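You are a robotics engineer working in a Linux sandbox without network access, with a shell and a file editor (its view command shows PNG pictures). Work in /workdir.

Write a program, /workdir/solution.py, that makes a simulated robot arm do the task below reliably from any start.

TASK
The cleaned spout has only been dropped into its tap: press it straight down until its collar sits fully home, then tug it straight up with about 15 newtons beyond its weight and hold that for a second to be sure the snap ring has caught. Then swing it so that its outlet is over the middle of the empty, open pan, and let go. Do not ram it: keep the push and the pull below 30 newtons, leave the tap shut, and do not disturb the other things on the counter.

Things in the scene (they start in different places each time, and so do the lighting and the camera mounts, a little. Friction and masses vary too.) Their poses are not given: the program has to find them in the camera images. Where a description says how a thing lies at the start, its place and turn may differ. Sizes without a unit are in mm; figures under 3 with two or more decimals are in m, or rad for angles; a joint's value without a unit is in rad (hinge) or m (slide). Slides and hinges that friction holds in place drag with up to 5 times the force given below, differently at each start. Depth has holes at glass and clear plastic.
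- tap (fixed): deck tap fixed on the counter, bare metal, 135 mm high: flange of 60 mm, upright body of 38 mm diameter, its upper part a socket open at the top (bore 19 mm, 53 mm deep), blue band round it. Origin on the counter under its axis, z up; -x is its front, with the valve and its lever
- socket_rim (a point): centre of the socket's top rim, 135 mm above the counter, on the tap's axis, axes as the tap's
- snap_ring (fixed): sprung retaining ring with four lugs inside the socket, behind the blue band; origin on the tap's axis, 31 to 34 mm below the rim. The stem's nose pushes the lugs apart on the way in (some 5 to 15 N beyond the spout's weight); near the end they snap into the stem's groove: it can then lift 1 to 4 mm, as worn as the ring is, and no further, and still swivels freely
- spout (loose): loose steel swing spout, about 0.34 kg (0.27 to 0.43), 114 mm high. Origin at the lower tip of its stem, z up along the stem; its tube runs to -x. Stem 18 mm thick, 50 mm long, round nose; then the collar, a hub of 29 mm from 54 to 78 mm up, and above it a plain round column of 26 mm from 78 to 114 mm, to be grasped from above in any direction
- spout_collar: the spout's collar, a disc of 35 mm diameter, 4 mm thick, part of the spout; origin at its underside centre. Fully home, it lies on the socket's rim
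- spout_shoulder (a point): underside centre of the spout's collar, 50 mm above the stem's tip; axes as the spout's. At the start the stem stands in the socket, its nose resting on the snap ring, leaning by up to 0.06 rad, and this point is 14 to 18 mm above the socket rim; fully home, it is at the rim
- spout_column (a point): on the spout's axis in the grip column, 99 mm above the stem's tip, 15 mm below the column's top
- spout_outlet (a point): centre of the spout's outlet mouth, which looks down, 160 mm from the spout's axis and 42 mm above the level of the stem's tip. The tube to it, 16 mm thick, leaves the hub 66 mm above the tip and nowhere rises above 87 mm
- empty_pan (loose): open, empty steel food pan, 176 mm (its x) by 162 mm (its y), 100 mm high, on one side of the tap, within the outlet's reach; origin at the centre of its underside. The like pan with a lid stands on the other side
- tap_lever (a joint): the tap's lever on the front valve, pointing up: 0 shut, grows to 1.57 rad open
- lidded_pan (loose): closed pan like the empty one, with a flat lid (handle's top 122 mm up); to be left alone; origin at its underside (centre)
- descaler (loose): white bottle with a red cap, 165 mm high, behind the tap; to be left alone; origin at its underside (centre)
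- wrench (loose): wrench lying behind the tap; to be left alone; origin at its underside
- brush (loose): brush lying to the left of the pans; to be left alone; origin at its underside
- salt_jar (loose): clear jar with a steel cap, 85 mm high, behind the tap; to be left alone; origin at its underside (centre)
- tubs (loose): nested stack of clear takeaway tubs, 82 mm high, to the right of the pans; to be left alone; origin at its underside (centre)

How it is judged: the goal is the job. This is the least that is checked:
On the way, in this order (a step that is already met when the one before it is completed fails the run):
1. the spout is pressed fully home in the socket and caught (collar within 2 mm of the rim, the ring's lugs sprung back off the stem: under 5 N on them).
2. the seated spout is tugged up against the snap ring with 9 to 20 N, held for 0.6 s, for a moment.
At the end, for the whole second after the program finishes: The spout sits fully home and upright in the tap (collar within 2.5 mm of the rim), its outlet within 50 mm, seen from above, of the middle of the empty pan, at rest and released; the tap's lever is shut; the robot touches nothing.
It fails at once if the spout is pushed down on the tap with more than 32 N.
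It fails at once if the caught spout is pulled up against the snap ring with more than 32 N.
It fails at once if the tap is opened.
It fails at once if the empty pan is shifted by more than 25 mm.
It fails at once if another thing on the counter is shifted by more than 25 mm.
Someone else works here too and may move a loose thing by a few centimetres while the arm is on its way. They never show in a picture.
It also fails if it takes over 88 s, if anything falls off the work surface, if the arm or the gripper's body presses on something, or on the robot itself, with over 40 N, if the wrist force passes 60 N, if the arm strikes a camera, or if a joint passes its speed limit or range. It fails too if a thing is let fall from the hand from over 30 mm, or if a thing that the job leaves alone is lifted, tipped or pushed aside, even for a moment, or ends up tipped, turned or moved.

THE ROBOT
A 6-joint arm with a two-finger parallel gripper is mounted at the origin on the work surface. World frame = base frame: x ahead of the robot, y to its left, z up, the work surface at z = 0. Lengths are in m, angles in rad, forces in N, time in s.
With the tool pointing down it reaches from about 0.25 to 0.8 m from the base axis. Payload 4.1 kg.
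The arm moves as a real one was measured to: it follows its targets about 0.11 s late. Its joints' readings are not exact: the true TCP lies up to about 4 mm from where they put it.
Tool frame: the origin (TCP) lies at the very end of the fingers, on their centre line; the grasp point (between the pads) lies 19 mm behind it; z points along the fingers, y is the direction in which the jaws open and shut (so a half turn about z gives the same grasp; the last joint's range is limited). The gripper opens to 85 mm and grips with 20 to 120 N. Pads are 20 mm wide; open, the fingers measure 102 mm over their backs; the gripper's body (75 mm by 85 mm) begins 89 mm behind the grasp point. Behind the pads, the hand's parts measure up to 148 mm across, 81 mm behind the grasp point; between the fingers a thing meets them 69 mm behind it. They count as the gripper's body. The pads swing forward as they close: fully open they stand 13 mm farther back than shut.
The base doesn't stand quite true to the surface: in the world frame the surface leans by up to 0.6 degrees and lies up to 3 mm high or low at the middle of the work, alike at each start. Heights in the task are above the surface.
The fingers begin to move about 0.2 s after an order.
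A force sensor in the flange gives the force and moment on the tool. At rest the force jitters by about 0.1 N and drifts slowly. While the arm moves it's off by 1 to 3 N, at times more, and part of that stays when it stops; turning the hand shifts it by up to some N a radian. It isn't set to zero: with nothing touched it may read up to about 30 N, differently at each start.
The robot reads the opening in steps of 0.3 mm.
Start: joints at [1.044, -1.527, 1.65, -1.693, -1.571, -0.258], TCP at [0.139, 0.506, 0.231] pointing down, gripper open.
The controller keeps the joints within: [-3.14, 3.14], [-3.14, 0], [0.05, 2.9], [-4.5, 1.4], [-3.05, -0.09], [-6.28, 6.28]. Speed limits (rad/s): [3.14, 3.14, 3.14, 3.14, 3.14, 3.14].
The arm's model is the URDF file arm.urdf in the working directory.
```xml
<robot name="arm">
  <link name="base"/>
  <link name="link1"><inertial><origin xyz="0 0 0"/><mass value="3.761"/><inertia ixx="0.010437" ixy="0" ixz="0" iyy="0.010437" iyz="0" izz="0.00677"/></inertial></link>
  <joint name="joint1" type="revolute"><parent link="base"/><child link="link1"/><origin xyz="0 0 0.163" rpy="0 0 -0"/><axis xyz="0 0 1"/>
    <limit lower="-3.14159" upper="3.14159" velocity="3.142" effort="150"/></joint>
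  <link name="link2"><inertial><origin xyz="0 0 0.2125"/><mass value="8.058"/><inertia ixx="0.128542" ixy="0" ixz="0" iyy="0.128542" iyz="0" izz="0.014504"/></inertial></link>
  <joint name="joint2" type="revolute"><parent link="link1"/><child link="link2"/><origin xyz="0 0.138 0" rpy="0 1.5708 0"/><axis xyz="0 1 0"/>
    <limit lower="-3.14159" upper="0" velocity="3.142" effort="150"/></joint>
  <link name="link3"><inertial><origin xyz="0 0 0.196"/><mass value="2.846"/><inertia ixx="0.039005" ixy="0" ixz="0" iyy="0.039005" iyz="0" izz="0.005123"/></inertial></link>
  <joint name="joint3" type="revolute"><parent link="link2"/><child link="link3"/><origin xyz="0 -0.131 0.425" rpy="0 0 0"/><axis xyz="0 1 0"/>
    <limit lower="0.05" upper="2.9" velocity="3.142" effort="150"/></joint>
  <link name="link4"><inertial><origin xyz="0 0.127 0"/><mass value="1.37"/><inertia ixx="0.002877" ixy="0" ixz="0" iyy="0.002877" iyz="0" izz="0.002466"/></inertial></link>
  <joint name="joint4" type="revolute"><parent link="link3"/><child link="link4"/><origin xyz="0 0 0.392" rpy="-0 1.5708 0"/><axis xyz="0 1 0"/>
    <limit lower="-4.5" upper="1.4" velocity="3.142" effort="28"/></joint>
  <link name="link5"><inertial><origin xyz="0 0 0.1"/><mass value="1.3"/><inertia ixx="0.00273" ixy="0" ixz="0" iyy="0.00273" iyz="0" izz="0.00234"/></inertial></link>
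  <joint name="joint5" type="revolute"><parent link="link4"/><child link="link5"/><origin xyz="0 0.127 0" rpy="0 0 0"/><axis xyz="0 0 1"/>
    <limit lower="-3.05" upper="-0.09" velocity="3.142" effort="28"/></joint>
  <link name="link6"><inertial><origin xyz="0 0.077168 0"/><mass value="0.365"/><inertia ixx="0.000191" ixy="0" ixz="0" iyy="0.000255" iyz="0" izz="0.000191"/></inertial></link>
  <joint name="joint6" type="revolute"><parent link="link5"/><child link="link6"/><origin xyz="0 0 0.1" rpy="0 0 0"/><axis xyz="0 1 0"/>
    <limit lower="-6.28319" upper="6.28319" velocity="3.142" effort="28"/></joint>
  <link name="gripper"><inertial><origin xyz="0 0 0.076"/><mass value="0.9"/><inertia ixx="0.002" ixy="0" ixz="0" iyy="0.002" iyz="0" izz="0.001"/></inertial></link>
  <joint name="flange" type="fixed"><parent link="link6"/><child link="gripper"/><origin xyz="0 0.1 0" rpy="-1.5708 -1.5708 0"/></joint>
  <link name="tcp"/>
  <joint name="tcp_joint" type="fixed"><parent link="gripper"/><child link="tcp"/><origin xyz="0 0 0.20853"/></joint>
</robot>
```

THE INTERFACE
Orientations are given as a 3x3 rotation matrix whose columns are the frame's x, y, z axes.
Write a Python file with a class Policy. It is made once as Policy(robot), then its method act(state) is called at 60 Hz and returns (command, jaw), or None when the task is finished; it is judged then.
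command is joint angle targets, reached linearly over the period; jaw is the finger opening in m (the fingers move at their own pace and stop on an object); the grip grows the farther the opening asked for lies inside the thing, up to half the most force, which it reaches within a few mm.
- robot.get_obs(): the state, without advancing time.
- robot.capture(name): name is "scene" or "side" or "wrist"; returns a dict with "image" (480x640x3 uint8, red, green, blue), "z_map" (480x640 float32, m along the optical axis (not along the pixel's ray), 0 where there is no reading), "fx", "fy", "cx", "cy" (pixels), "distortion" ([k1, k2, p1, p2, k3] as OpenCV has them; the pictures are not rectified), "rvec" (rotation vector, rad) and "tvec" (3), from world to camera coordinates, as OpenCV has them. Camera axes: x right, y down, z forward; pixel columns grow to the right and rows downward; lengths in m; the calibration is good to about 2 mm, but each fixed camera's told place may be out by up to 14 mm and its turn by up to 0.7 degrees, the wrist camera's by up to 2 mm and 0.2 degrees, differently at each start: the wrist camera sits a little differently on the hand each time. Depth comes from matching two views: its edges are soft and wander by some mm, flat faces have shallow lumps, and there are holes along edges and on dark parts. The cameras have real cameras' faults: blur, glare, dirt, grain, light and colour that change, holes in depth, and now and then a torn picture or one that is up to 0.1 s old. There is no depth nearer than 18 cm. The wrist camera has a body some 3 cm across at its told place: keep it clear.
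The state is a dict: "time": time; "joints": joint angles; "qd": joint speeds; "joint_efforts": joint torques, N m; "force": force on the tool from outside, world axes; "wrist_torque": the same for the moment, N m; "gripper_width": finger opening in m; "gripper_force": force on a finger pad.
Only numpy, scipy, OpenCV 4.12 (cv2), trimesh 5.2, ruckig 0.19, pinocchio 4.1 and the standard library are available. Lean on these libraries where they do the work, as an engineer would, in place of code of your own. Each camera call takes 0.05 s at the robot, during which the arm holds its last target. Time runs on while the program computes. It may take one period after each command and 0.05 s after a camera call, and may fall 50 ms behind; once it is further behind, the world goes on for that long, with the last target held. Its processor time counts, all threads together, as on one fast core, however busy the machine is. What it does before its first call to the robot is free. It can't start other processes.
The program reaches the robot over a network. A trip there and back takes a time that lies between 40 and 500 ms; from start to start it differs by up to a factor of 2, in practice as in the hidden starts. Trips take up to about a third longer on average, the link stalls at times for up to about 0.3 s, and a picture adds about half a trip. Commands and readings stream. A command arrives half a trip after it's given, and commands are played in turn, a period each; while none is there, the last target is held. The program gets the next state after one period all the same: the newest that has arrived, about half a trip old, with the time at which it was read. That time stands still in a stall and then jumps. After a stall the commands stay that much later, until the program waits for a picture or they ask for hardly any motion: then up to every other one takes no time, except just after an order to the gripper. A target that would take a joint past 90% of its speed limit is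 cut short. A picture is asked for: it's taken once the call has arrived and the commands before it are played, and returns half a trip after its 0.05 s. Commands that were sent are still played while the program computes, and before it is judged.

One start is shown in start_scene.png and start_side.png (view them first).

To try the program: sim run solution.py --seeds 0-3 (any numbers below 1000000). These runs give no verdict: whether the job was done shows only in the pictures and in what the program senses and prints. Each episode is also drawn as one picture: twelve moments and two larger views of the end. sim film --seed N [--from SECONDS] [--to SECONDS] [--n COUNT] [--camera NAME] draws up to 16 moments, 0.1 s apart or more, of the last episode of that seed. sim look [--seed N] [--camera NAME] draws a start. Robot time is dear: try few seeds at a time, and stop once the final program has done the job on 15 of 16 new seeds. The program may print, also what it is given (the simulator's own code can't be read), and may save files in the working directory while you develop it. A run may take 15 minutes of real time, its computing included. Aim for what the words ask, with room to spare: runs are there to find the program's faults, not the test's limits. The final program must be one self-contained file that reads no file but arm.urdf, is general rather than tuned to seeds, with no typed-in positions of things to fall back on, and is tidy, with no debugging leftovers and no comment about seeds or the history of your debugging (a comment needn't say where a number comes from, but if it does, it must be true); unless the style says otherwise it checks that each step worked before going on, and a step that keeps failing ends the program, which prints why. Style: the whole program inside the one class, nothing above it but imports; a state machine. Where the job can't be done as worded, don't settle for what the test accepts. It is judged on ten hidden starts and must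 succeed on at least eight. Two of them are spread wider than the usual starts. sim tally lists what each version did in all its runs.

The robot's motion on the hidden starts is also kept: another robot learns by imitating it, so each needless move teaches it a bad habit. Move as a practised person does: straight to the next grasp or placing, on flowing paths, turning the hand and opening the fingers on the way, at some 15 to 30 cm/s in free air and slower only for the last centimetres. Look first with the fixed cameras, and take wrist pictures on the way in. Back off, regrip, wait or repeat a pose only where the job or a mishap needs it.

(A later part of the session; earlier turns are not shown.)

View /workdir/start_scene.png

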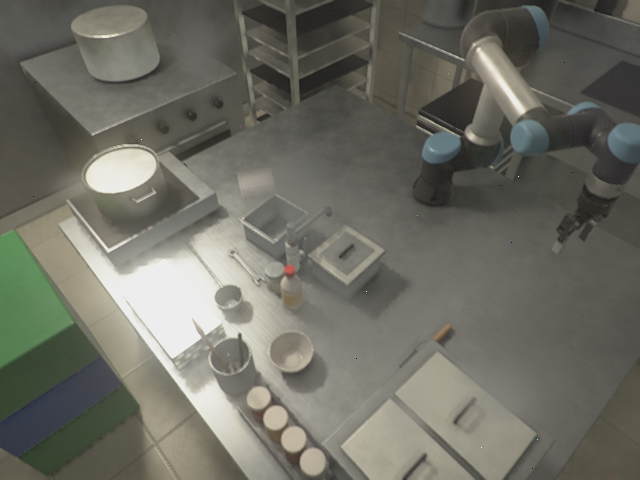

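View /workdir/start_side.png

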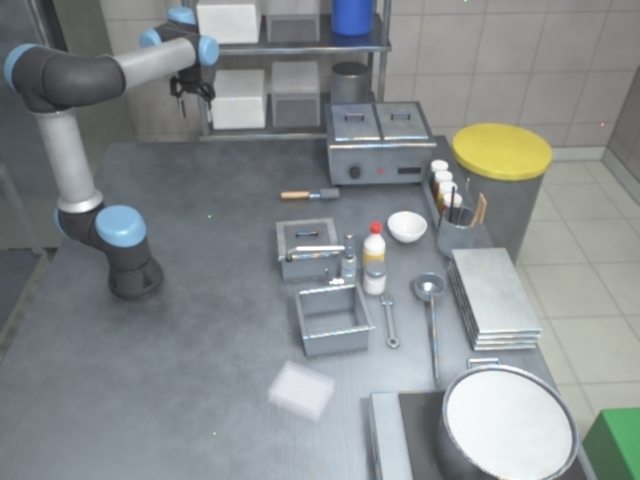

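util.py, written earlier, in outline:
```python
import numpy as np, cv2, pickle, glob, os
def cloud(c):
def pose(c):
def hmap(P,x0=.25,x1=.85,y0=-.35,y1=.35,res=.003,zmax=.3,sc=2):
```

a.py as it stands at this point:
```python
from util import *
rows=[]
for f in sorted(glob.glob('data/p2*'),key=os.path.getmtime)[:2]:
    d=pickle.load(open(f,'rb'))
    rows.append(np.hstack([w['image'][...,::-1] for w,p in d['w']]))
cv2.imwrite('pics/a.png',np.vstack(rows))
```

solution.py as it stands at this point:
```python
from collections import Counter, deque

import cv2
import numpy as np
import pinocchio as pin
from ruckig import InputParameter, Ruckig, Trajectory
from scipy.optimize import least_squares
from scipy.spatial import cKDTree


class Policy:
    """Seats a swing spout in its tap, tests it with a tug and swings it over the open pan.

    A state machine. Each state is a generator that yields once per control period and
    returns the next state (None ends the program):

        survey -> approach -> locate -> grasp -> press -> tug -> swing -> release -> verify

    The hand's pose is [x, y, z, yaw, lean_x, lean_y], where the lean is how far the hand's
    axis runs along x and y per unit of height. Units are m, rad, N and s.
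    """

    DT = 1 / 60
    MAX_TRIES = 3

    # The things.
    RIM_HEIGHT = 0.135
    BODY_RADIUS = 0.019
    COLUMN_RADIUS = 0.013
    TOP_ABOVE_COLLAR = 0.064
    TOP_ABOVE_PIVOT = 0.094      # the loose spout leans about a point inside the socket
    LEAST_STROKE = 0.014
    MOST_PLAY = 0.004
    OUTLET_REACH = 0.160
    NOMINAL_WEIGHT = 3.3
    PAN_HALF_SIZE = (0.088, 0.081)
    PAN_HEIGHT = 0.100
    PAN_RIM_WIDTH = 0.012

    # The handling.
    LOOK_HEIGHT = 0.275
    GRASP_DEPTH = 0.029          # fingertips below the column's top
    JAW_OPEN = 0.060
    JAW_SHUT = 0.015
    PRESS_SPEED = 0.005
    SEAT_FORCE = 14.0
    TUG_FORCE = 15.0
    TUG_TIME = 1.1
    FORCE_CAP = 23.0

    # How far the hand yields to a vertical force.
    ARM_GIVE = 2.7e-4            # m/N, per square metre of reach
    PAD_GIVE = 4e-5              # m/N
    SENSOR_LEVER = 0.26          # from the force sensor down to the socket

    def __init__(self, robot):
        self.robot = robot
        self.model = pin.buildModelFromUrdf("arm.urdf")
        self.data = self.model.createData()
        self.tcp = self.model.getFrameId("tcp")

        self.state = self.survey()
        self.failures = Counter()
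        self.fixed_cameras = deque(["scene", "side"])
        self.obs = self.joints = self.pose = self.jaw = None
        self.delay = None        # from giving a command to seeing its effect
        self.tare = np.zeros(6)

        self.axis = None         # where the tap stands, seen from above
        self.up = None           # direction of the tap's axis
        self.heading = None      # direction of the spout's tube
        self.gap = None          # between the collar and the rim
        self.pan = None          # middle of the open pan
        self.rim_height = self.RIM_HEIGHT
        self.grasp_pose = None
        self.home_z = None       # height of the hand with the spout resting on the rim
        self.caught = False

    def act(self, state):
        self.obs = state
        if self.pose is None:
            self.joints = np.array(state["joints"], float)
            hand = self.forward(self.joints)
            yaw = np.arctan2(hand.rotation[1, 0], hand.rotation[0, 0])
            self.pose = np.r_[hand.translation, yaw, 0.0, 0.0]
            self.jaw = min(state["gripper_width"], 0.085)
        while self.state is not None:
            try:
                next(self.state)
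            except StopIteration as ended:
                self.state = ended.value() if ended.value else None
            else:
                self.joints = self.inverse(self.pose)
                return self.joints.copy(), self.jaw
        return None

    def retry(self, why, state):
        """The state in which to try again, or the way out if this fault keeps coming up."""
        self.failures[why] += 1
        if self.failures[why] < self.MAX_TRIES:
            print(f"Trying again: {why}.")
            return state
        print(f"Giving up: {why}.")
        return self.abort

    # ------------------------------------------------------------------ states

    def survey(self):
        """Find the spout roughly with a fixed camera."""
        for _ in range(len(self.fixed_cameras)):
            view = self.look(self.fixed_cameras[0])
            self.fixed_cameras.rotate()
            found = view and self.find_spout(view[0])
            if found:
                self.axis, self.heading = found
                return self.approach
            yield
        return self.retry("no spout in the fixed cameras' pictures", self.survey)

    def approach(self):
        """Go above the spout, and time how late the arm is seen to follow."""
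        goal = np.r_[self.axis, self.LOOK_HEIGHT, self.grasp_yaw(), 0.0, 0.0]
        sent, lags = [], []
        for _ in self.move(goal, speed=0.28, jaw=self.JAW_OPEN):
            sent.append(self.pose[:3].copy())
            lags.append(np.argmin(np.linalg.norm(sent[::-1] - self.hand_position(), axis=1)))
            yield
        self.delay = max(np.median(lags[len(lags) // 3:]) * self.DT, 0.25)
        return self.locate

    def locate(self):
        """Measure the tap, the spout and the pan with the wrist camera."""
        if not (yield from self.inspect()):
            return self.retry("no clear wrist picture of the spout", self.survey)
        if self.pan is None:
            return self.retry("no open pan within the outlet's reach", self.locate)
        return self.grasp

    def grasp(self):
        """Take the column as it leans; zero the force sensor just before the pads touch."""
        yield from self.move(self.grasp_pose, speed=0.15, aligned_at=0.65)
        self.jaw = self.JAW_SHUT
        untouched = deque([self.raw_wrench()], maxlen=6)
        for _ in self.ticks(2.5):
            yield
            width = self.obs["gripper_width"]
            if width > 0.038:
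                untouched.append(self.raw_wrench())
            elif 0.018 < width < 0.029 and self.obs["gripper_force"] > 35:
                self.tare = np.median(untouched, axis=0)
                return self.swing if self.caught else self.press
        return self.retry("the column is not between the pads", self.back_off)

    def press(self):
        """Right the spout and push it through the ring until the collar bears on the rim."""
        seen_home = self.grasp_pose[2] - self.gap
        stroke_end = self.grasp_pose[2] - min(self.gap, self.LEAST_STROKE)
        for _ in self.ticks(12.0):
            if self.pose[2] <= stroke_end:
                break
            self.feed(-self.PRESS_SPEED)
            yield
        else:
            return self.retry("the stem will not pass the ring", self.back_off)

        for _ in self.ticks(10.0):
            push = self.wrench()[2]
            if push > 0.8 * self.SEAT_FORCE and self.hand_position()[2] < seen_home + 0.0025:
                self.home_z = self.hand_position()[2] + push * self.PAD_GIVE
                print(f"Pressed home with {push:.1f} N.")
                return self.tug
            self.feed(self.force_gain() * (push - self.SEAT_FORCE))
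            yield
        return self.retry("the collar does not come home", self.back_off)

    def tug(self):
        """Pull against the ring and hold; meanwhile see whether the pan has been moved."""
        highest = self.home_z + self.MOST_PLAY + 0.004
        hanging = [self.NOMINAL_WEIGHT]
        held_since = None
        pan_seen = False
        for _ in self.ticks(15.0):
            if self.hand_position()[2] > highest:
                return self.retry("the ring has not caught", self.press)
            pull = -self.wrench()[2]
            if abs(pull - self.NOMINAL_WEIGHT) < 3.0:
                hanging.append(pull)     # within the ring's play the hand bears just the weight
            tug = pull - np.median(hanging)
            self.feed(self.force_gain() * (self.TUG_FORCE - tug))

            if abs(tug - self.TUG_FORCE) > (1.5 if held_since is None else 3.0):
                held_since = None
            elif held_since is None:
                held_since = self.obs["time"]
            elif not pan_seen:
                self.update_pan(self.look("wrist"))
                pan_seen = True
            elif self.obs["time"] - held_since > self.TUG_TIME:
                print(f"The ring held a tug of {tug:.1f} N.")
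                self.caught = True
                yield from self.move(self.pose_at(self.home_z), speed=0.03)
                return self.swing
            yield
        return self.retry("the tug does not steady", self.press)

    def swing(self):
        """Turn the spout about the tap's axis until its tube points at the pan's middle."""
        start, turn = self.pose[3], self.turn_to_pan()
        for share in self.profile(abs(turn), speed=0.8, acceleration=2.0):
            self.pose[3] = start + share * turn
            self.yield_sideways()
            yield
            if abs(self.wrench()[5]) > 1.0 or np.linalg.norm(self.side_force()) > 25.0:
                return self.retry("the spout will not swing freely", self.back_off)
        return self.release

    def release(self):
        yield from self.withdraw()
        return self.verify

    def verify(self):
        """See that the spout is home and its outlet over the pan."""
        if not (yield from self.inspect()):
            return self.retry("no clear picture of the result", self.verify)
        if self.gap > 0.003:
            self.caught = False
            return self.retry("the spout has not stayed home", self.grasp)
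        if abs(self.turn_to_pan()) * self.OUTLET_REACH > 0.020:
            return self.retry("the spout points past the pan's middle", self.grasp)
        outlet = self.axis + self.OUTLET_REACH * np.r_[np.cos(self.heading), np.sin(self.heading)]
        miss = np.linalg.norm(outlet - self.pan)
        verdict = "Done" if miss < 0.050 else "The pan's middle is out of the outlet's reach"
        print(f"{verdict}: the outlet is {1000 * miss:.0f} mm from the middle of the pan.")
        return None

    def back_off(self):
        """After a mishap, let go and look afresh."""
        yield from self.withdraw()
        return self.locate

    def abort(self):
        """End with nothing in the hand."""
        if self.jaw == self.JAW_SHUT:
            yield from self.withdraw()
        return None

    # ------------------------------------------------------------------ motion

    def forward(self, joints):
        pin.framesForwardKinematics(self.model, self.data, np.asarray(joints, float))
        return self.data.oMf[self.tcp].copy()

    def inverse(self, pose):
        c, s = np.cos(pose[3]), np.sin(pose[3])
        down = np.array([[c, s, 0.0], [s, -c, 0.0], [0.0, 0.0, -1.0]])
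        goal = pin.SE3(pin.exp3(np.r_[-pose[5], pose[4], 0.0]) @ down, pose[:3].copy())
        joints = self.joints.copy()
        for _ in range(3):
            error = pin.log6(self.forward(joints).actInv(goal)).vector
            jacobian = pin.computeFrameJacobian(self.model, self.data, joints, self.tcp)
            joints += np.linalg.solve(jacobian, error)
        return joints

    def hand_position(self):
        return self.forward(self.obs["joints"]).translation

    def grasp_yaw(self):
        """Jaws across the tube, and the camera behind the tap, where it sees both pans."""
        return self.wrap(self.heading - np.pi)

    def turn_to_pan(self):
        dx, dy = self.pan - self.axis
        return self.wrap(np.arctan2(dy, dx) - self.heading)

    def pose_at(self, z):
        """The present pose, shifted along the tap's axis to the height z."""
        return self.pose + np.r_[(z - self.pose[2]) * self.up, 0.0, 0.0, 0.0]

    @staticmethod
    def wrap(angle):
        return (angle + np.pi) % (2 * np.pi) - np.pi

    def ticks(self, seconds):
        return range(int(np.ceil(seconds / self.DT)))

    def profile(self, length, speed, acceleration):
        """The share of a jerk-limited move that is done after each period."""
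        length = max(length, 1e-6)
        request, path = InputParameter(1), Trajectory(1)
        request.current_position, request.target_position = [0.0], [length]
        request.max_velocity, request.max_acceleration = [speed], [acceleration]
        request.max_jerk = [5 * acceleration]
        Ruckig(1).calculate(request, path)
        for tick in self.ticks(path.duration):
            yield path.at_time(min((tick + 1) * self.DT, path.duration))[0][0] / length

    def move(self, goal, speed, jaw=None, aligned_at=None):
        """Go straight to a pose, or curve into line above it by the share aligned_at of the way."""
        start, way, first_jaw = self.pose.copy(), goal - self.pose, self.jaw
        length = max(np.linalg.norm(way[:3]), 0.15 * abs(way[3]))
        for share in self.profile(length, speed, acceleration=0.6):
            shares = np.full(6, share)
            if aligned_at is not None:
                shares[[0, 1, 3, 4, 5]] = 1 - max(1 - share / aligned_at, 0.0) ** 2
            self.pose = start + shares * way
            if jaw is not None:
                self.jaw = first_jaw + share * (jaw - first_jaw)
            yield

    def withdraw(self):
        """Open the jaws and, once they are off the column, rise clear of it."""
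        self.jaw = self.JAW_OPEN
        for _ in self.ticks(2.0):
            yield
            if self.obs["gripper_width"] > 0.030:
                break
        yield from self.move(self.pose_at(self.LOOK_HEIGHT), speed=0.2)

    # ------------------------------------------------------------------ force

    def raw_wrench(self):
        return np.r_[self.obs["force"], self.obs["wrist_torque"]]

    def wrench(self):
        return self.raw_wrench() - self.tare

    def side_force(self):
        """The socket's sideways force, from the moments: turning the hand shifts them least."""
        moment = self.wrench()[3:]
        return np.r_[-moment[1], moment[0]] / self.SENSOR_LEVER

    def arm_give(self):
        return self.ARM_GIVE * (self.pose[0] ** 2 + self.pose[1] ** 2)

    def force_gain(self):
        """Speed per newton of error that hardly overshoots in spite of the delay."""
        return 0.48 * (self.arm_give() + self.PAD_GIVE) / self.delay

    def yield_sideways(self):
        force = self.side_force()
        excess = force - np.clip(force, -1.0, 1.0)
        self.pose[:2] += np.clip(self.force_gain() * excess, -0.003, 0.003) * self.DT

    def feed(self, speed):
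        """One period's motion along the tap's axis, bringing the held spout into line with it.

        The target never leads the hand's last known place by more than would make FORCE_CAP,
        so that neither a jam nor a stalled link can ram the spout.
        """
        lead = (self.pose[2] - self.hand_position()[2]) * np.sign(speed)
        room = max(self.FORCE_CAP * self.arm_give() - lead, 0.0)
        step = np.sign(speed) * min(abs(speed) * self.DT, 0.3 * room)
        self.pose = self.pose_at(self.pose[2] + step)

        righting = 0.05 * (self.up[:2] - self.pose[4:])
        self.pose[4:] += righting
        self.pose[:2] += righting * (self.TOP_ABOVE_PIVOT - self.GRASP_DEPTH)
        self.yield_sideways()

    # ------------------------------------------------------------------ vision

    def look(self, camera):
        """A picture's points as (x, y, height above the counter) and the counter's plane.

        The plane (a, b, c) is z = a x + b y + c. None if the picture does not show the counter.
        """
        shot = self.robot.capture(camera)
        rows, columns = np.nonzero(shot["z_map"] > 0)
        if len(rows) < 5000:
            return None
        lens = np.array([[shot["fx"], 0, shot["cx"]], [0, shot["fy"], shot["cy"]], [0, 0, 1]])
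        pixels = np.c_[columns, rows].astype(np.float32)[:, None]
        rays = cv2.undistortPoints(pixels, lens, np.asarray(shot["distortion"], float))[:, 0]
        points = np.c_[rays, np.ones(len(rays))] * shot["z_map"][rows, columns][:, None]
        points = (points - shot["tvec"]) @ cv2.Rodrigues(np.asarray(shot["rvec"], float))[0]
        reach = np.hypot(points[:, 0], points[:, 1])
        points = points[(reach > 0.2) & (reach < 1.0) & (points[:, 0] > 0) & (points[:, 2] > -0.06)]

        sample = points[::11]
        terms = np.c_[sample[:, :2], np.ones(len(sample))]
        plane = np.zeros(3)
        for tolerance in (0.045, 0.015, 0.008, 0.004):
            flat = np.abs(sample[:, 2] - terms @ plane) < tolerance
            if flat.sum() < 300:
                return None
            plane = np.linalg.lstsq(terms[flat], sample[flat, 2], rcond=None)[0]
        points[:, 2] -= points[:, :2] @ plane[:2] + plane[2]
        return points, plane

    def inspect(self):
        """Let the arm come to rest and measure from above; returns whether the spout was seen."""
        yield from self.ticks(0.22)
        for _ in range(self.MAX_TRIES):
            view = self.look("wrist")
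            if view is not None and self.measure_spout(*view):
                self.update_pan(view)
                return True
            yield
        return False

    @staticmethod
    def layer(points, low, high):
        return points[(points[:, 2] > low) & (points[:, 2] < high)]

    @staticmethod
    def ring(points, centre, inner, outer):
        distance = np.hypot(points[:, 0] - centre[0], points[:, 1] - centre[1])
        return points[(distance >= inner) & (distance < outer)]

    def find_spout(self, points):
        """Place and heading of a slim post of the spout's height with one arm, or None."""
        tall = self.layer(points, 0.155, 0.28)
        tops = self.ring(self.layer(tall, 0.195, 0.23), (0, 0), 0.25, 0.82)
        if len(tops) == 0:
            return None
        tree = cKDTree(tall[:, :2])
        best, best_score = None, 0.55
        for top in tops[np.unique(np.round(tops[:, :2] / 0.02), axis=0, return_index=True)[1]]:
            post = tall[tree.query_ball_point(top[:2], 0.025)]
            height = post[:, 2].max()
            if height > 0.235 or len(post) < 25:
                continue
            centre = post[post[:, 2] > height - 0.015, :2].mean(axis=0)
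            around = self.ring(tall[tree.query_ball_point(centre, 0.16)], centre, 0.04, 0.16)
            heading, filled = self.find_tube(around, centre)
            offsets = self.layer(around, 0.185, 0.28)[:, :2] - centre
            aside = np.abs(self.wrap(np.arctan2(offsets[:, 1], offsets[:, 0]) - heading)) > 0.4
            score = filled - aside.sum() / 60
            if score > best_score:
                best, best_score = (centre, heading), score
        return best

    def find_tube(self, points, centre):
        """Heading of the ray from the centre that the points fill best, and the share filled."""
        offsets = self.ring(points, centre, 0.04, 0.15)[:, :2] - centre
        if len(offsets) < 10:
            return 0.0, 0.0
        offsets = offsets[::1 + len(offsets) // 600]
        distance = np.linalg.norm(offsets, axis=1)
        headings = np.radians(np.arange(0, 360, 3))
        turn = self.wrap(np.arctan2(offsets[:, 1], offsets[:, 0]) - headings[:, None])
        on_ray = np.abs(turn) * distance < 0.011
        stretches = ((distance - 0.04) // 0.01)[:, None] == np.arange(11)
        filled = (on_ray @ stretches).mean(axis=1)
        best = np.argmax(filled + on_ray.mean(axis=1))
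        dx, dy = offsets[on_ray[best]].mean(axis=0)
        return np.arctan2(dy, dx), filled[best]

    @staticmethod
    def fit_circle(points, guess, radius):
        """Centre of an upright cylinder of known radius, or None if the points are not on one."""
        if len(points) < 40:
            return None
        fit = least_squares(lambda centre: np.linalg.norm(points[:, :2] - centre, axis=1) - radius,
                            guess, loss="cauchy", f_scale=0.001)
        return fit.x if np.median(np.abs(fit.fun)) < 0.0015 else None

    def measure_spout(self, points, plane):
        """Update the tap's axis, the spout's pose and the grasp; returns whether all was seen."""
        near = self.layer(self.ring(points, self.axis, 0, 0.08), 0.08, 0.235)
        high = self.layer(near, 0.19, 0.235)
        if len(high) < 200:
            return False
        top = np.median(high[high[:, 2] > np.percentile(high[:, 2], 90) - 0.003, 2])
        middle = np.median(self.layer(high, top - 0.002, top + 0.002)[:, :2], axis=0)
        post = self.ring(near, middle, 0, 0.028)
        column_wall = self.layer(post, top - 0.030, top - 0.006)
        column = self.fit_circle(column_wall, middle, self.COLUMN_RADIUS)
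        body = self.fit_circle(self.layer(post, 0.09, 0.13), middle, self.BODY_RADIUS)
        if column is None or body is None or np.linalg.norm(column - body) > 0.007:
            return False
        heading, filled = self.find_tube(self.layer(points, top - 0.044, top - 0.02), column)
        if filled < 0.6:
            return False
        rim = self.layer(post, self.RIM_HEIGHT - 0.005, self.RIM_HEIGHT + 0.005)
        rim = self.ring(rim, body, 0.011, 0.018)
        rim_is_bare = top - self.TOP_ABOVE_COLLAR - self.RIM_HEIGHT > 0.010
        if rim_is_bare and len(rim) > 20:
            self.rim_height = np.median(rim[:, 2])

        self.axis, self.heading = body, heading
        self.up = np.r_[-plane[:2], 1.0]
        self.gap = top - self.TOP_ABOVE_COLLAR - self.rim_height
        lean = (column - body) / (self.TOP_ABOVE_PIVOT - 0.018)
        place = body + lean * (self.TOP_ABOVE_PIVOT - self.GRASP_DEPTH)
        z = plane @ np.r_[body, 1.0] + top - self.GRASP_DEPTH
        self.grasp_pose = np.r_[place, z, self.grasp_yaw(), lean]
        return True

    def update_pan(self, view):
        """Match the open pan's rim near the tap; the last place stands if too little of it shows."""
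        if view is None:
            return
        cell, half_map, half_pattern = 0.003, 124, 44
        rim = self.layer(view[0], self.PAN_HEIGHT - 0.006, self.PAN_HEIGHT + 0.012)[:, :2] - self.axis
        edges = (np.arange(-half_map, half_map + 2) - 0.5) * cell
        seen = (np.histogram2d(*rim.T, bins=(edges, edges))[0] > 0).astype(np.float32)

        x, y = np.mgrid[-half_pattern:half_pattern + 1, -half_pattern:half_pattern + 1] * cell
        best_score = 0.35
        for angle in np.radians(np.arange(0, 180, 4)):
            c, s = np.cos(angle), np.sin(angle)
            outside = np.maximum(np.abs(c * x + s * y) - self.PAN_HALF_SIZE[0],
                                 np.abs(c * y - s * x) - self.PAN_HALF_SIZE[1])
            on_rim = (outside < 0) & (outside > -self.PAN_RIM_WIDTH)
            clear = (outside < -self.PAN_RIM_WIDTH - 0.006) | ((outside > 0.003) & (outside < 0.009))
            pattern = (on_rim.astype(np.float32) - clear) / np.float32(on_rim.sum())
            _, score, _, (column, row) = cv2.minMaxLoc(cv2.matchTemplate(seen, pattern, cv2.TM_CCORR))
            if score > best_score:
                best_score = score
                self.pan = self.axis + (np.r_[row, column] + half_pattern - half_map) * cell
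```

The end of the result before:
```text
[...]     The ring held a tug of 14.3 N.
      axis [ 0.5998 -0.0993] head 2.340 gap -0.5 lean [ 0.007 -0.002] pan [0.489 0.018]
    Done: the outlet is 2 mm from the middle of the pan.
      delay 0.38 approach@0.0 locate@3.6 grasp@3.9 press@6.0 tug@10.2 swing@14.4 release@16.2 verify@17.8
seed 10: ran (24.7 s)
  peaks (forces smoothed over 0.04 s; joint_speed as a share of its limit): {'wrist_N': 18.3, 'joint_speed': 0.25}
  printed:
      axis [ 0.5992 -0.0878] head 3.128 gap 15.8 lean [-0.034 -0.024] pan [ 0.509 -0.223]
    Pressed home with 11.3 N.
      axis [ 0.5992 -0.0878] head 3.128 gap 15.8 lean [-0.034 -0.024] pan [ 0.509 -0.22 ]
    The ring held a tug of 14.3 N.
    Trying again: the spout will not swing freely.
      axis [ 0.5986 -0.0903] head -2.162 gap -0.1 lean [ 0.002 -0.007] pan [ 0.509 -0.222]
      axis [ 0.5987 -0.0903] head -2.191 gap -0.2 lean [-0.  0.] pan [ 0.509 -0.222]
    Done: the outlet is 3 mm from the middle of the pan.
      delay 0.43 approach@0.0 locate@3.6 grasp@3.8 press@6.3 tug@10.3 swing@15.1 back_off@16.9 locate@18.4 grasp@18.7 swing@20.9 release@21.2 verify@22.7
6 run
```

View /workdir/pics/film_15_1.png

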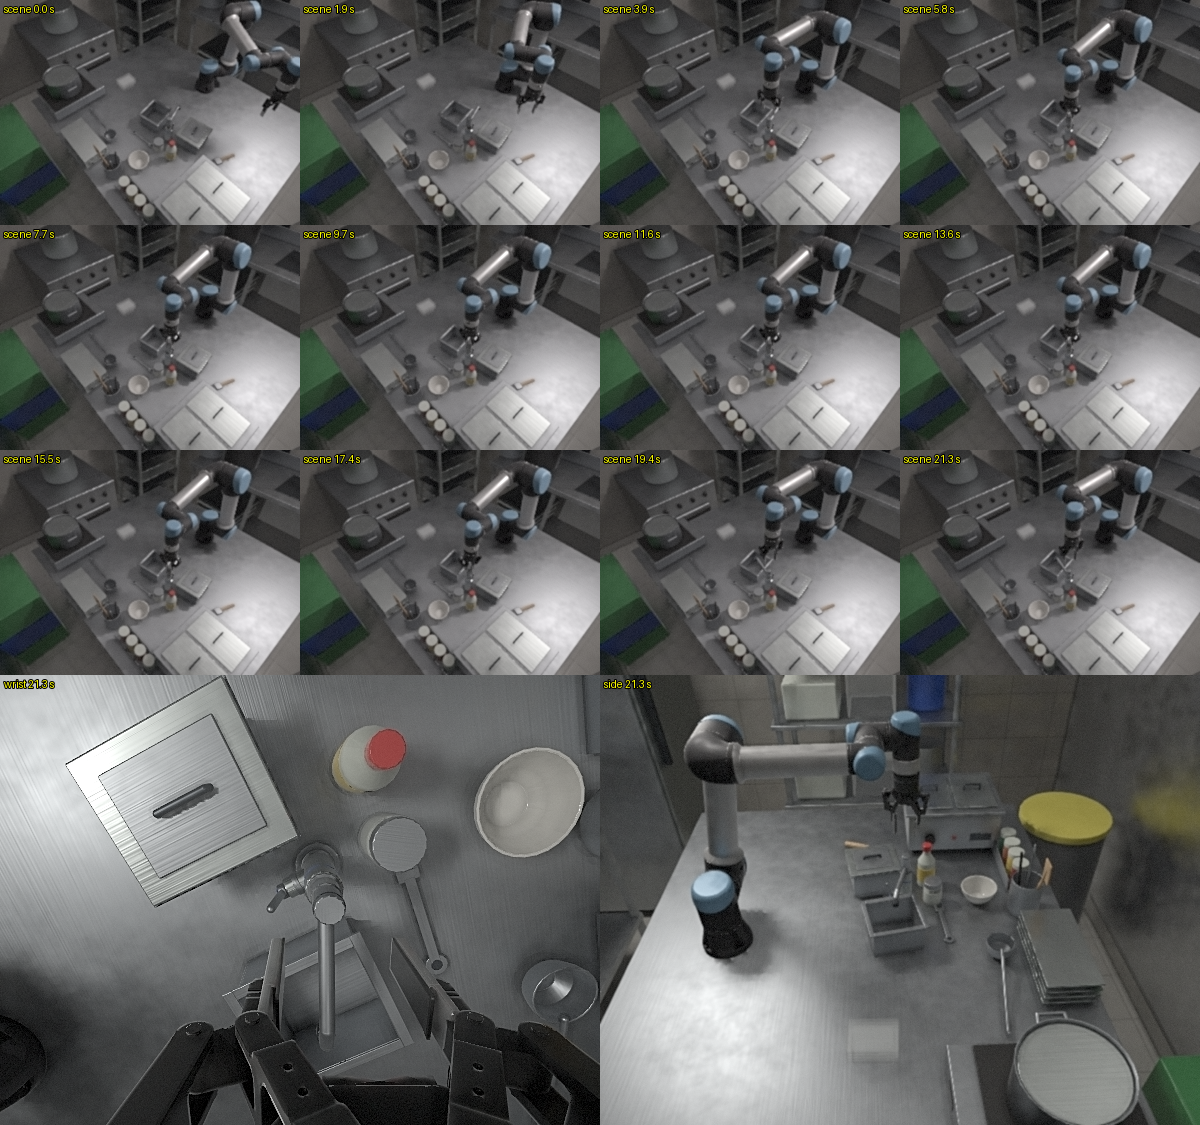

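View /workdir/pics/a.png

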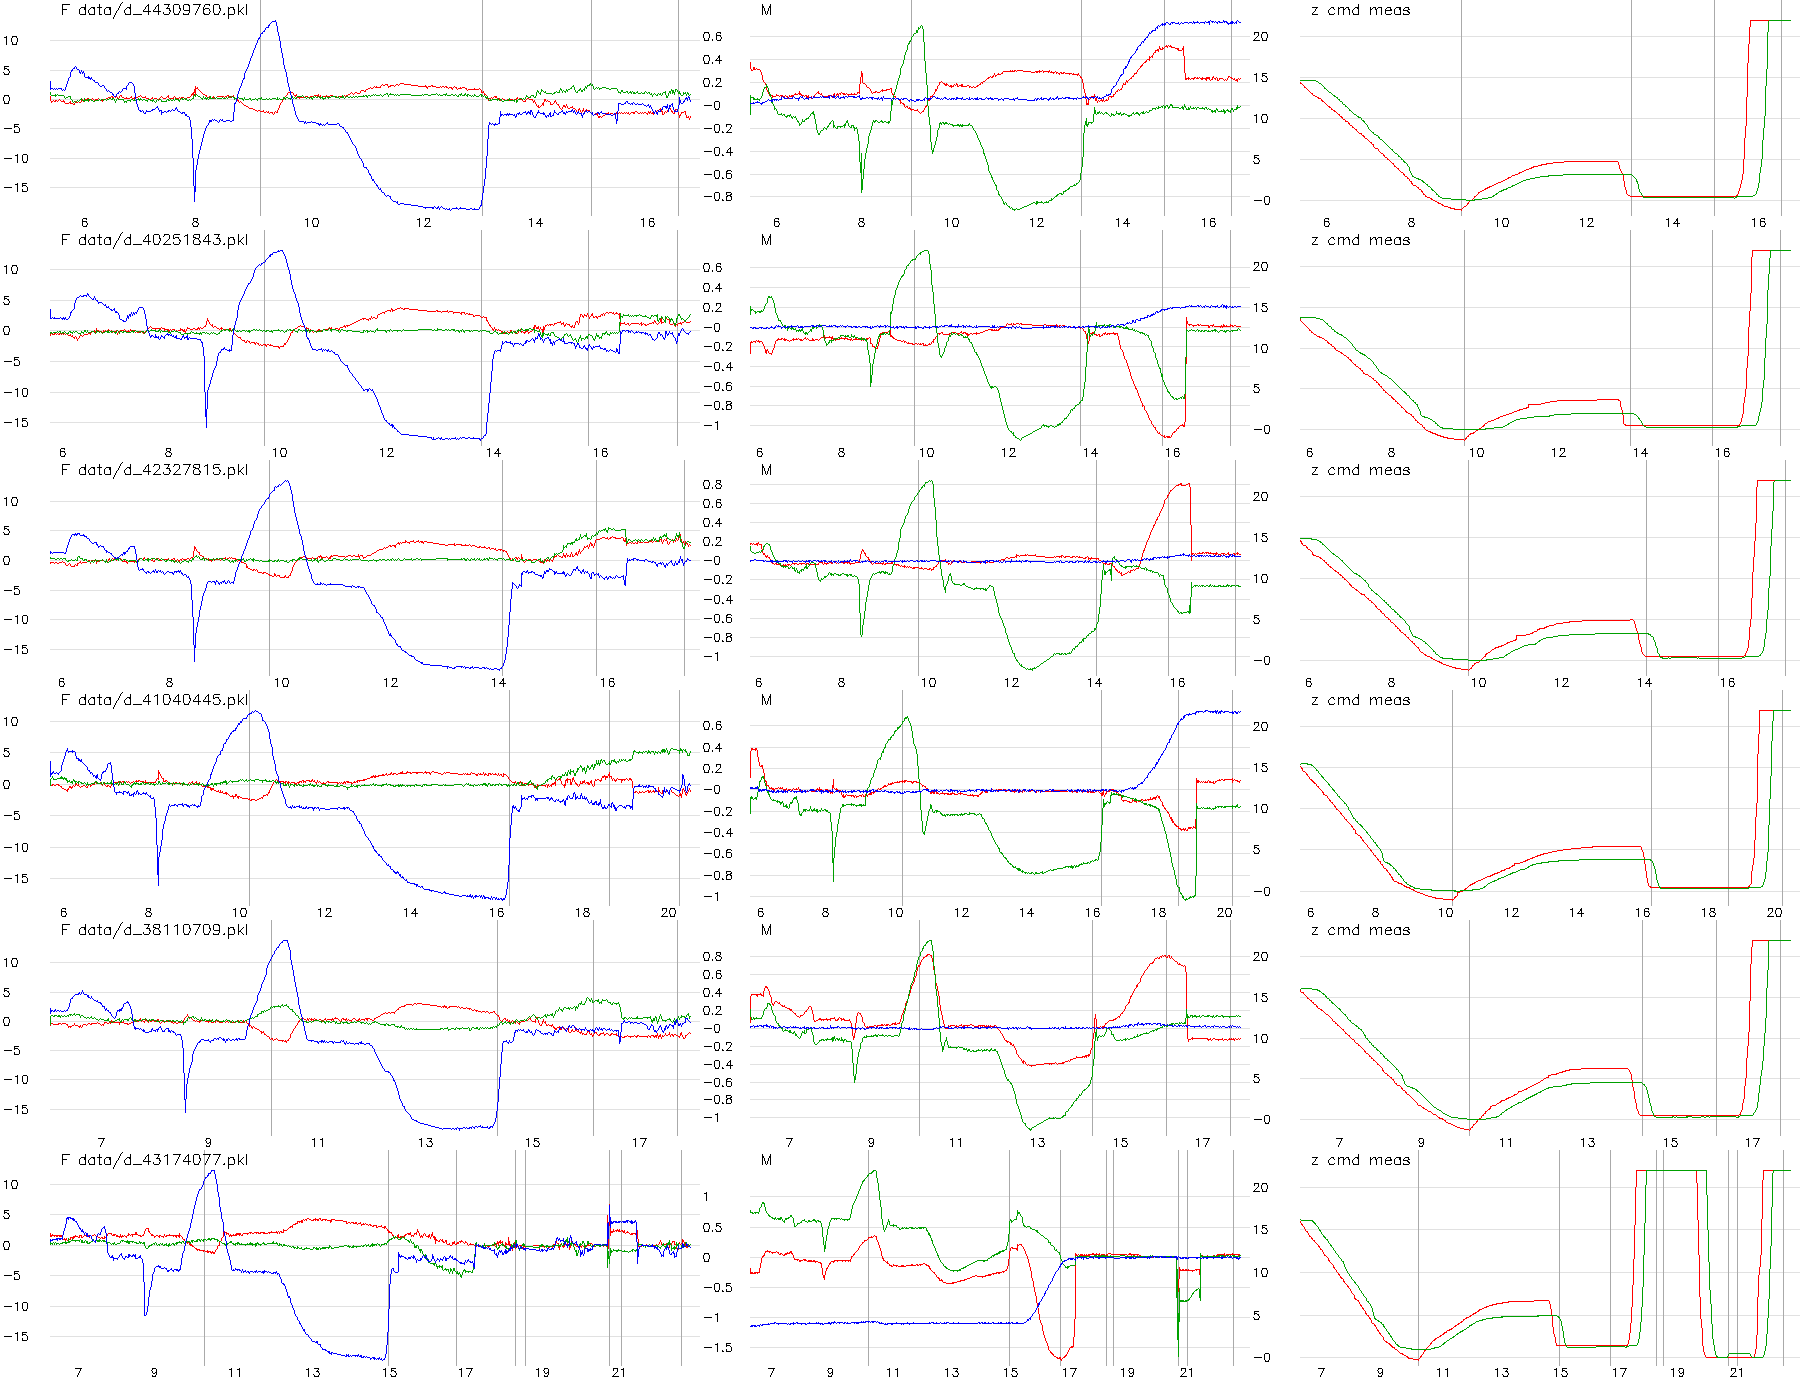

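```bash
cd /workdir; python3 - <<'E'
s=open('solution.py').read()
def rep(a,b):
    global s
    assert s.count(a)==1,a
    s=s.replace(a,b)
rep("abs(self.wrench()[5]) > 1.0 or np.linalg.norm(self.side_force()) > 25.0","np.linalg.norm(self.side_force()) > self.FORCE_CAP")
rep("The socket's sideways force, from the moments: turning the hand shifts them least.","The socket's sideways force, from the tilting moments, which shift little in a turn.")
rep("self.delay = None        # from giving a command to seeing its effect","self.delay = 0.25        # from giving a command to seeing its effect, at the least")
rep("* self.DT, 0.25)","* self.DT, self.delay)")
open('solution.py','w').write(s)
E
cat > off2.py <<'E'
from util import *
src=open('solution.py').read().replace("            if score > best_score:\n                best, best","            S.append((score,*centre))\n            if score > best_score:\n                best, best")
exec(src)
class R:
    def capture(s,n): return s.shot
r=R()
for f in sorted(glob.glob('data/d_*'),key=os.path.getmtime):
    d=pickle.load(open(f,'rb')); p=Policy(r); r.shot=d['shots'][0][1]; S=[]; v=p.look('');o=p.find_spout(v[0]); S=np.array(S)
    far=np.hypot(*(S[:,1:]-o[0]).T)>.04; p.axis=o[0]; p.update_pan(v); a=None if p.pan is None else p.pan-p.axis
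    r.shot=d['shots'][1][1]; v=p.look(''); p.measure_spout(*v); p.update_pan(v)
    print('best %.2f rival %.2f'%(S[:,0].max(),S[far,0].max() if far.any() else -9),'coarse err',(o[0]-p.axis)*1e3,'pan shift',None if a is None else (p.pan-p.axis-a)*1e3)
E
python3 off2.py; sim run solution.py --seeds 1000-1007
```

```text
best 1.00 rival -54.68 coarse err [-12.6225  -8.2164] pan shift [-12. -12.]
best 1.00 rival -53.75 coarse err [-5.2104 12.2053] pan shift None
best 1.00 rival -39.72 coarse err [11.1761 -1.6866] pan shift [-3. -6.]
best 1.00 rival -39.60 coarse err [ 5.4643 -0.7526] pan shift [-6.  0.]
best 1.00 rival -51.90 coarse err [ 2.6429 -9.5126] pan shift None
best 1.00 rival -39.15 coarse err [-13.1702   8.0098] pan shift None
best 1.00 rival -50.58 coarse err [16.7527 -5.426 ] pan shift [-6. -3.]
best 1.00 rival -38.55 coarse err [11.8616  4.0041] pan shift None
best 1.00 rival -56.68 coarse err [-7.9398  3.5873] pan shift [-9. -6.]
best 1.00 rival -48.68 coarse err [ 5.9265 10.4016] pan shift None
seed 1000: ran (18.13 s)
  peaks (forces smoothed over 0.04 s; joint_speed as a share of its limit): {'wrist_N': 19.71, 'joint_speed': 0.25}
  printed:
    Pressed home with 11.3 N.
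    The ring held a tug of 15.0 N.
    Done: the outlet is 11 mm from the middle of the pan.
seed 1001: ran (21.69 s)
  peaks (forces smoothed over 0.04 s; joint_speed as a share of its limit): {'wrist_N': 17.23, 'joint_speed': 0.25}
  printed:
    Pressed home with 11.4 N.
    The ring held a tug of 14.0 N.
    Done: the outlet is 6 mm from the middle of the pan.
seed 1002: ran (18.73 s, 0.05 s of it while the program computed)
  peaks (forces smoothed over 0.04 s; joint_speed as a share of its limit): {'wrist_N': 17.87, 'joint_speed': 0.25}
  printed:
    Pressed home with 11.2 N.
    The ring held a tug of 14.5 N.
    Done: the outlet is 1 mm from the middle of the pan.
seed 1003: ran (19.89 s)
  peaks (forces smoothed over 0.04 s; joint_speed as a share of its limit): {'wrist_N': 17.5, 'joint_speed': 0.25}
  printed:
    Pressed home with 11.4 N.
    The ring held a tug of 14.7 N.
    Done: the outlet is 7 mm from the middle of the pan.
seed 1004: ran (18.4 s, 0.06 s of it while the program computed)
  peaks (forces smoothed over 0.04 s; joint_speed as a share of its limit): {'wrist_N': 18.16, 'joint_speed': 0.25}
  printed:
    Pressed home with 11.7 N.
    The ring held a tug of 14.6 N.
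    Done: the outlet is 10 mm from the middle of the pan.
seed 1005: ran (20.47 s)
  peaks (forces smoothed over 0.04 s; joint_speed as a share of its limit): {'wrist_N': 17.11, 'joint_speed': 0.25}
  printed:
    Pressed home with 11.3 N.
    The ring held a tug of 14.2 N.
    Done: the outlet is 8 mm from the middle of the pan.
seed 1006: ran (19.31 s)
  peaks (forces smoothed over 0.04 s; joint_speed as a share of its limit): {'wrist_N': 17.81, 'joint_speed': 0.25}
  printed:
    Pressed home with 11.2 N.
    The ring held a tug of 14.5 N.
    Done: the outlet is 12 mm from the middle of the pan.
seed 1007: ran (18.88 s)
  peaks (forces smoothed over 0.04 s; joint_speed as a share of its limit): {'wrist_N': 19.81, 'joint_speed': 0.25}
  printed:
    Pressed home with 11.7 N.
    The ring held a tug of 14.9 N.
    Done: the outlet is 10 mm from the middle of the pan.
seed 1000 drawn, picture: /workdir/pics/film_29_1000.png
seed 1001 drawn, picture: /workdir/pics/film_29_1001.png
seed 1002 drawn, picture: /workdir/pics/film_29_1002.png
seed 1003 drawn, picture: /workdir/pics/film_29_1003.png
seed 1004 drawn, picture: /workdir/pics/film_29_1004.png
seed 1005 drawn, picture: /workdir/pics/film_29_1005.png
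seed 1006 drawn, picture: /workdir/pics/film_29_1006.png
seed 1007 drawn, picture: /workdir/pics/film_29_1007.png
8 run
```

```bash
cd /workdir; sim run solution.py --seeds 1008-1015 | grep -v drawn; python3 - <<'E'
import cv2,glob,numpy as np
ims=[]
for s in range(1000,1016):
    im=cv2.resize(cv2.imread(glob.glob(f'pics/film_*_{s}.png')[0])[675:,:600],(480,360)); cv2.putText(im,str(s),(400,20),0,.7,(0,0,255),2); ims.append(im)
cv2.imwrite('pics/a.png',np.vstack([np.hstack(ims[i:i+4]) for i in range(0,16,4)]))
E
sim tally
```

View /workdir/pics/a.png

```text
seed 1008: ran (19.52 s)
  peaks (forces smoothed over 0.04 s; joint_speed as a share of its limit): {'wrist_N': 17.31, 'joint_speed': 0.25}
  printed:
    Pressed home with 11.5 N.
    The ring held a tug of 14.3 N.
    Done: the outlet is 1 mm from the middle of the pan.
seed 1009: ran (19.3 s)
  peaks (forces smoothed over 0.04 s; joint_speed as a share of its limit): {'wrist_N': 17.76, 'joint_speed': 0.25}
  printed:
    Pressed home with 11.3 N.
    The ring held a tug of 14.3 N.
    Done: the outlet is 4 mm from the middle of the pan.
seed 1010: ran (19.91 s)
  peaks (forces smoothed over 0.04 s; joint_speed as a share of its limit): {'wrist_N': 18.04, 'joint_speed': 0.25}
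  printed:
    Pressed home with 11.4 N.
    The ring held a tug of 15.0 N.
    Done: the outlet is 7 mm from the middle of the pan.
seed 1011: ran (18.02 s, 0.06 s of it while the program computed)
  peaks (forces smoothed over 0.04 s; joint_speed as a share of its limit): {'wrist_N': 17.76, 'joint_speed': 0.25}
  printed:
    Pressed home with 11.6 N.
    The ring held a tug of 14.3 N.
    Done: the outlet is 4 mm from the middle of the pan.
seed 1012: ran (18.66 s, 0.07 s of it while the program computed)
  peaks (forces smoothed over 0.04 s; joint_speed as a share of its limit): {'wrist_N': 18.02, 'joint_speed': 0.25}
  printed:
    Pressed home with 11.6 N.
    The ring held a tug of 14.3 N.
    Done: the outlet is 14 mm from the middle of the pan.
seed 1013: ran (20.81 s)
  peaks (forces smoothed over 0.04 s; joint_speed as a share of its limit): {'wrist_N': 17.88, 'joint_speed': 0.25}
  printed:
    Pressed home with 11.5 N.
    The ring held a tug of 14.2 N.
    Done: the outlet is 10 mm from the middle of the pan.
seed 1014: ran (21.02 s)
  peaks (forces smoothed over 0.04 s; joint_speed as a share of its limit): {'wrist_N': 18.37, 'joint_speed': 0.25}
  printed:
    Pressed home with 11.6 N.
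    The ring held a tug of 14.5 N.
    Done: the outlet is 5 mm from the middle of the pan.
seed 1015: ran (20.77 s, 0.05 s of it while the program computed)
  peaks (forces smoothed over 0.04 s; joint_speed as a share of its limit): {'wrist_N': 17.85, 'joint_speed': 0.25}
  printed:
    Pressed home with 11.2 N.
    The ring held a tug of 14.2 N.
    Done: the outlet is 16 mm from the middle of the pan.
8 run
version 1, probe0.py: 6 runs, on seeds 0-5; peak wrist force 0 N, highest fall 0 mm, largest shift of a thing to be left alone 0 mm
version 2, probe1.py: 3 runs, on seeds 0-2; peak wrist force 1 N, highest fall 0 mm, largest shift of a thing to be left alone 0 mm
version 3, probe2.py: 2 runs, on seeds 0-1; peak wrist force 16 N, highest fall 0 mm, largest shift of a thing to be left alone 0 mm
version 4, dev.py: 10 runs, on seeds 1-10; peak wrist force 18 N, highest fall 0 mm, largest shift of a thing to be left alone 0 mm
version 5, solution.py as it stands: 16 runs, on seeds 1000-1015; peak wrist force 20 N, highest fall 0 mm, largest shift of a thing to be left alone 0 mm
```

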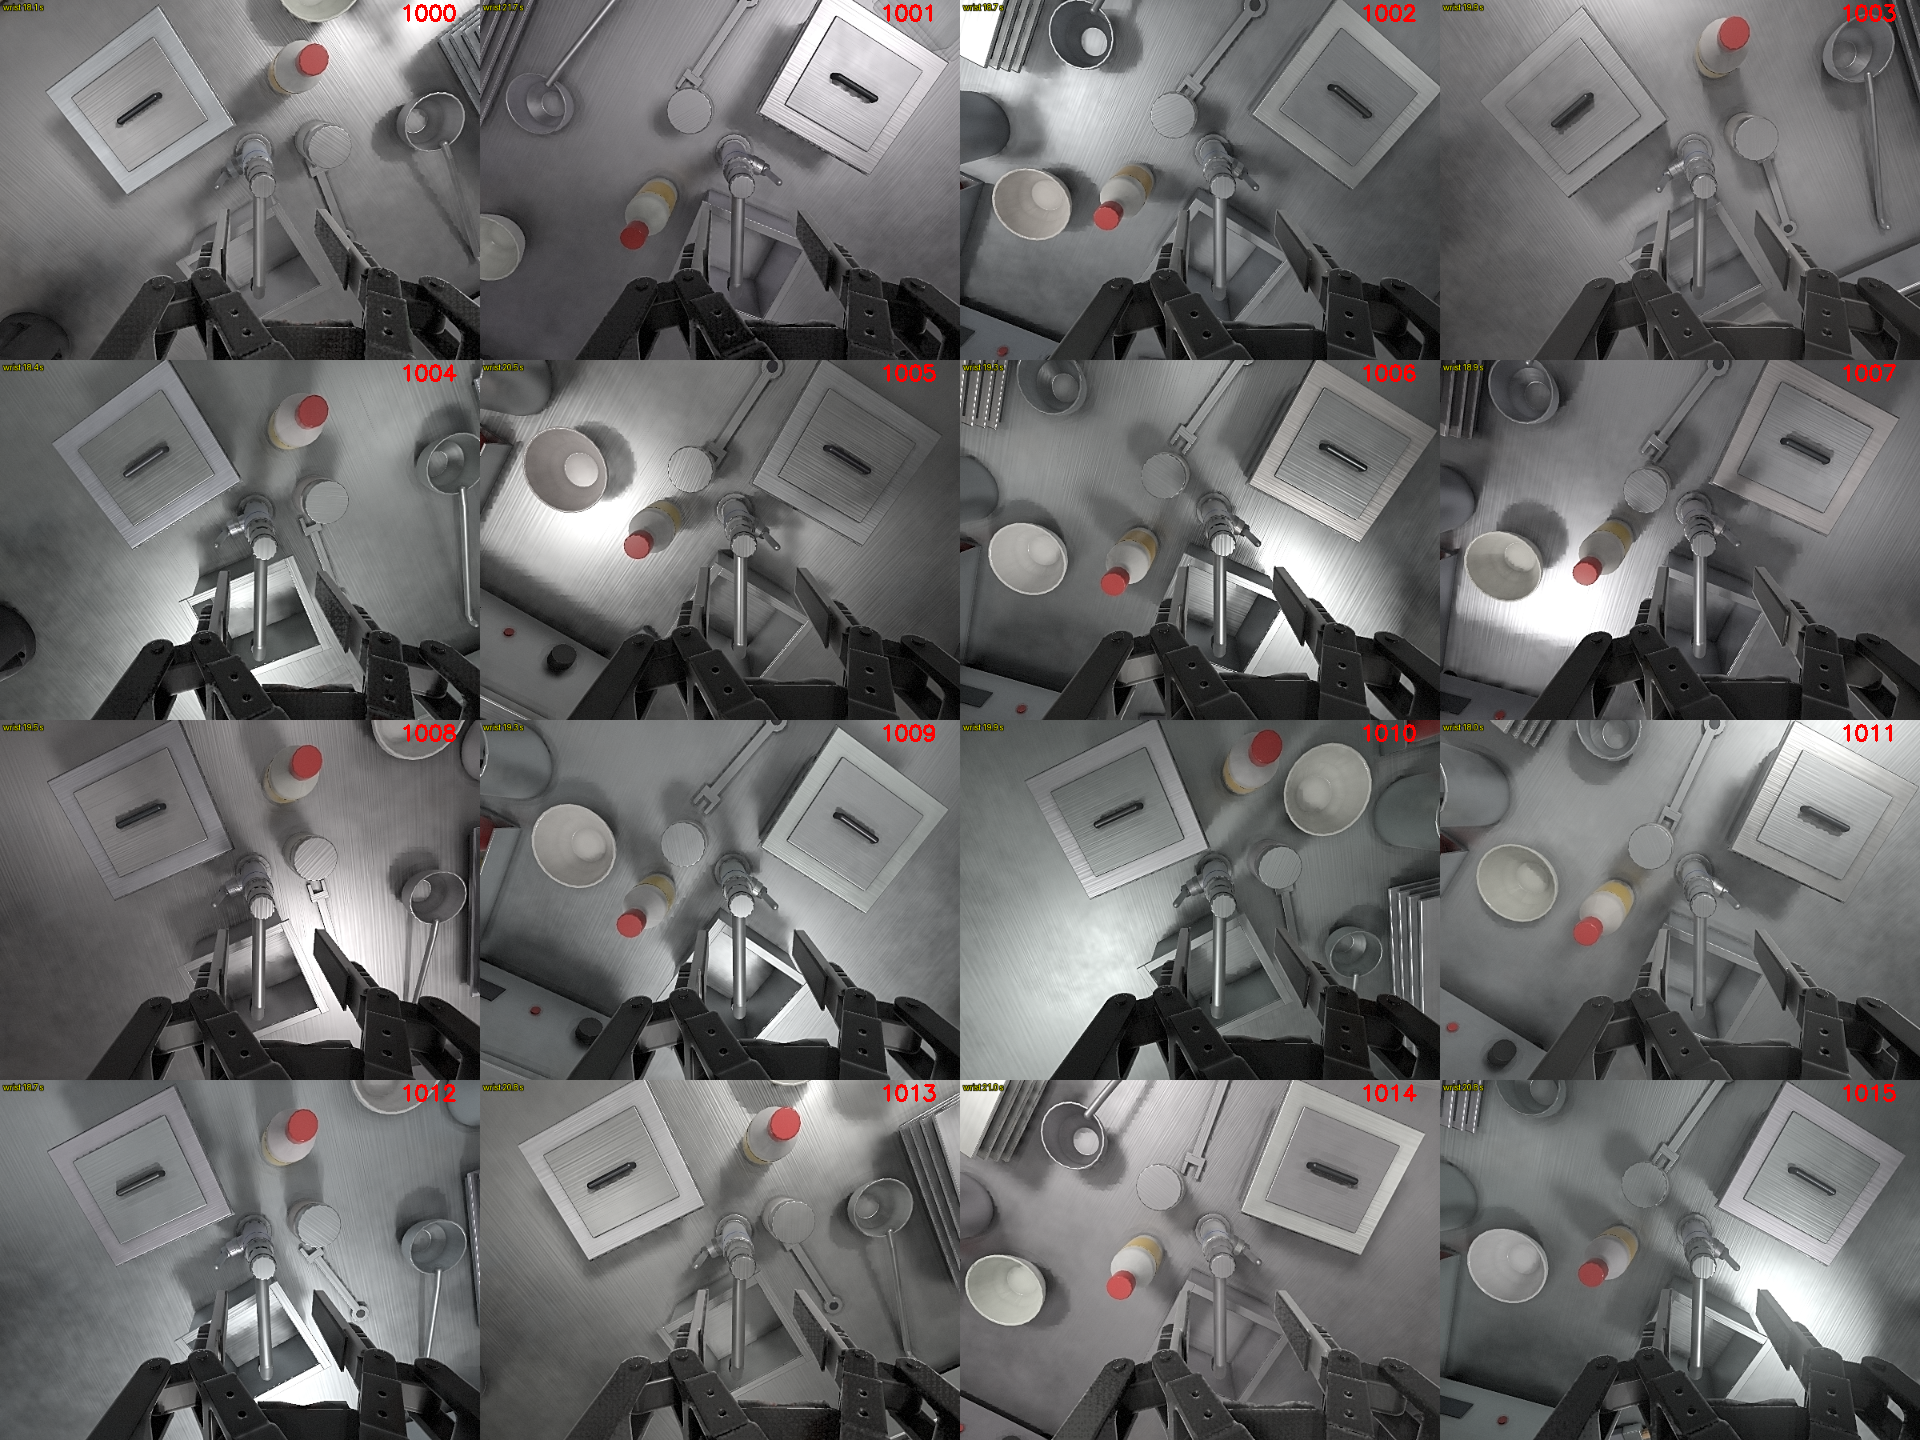

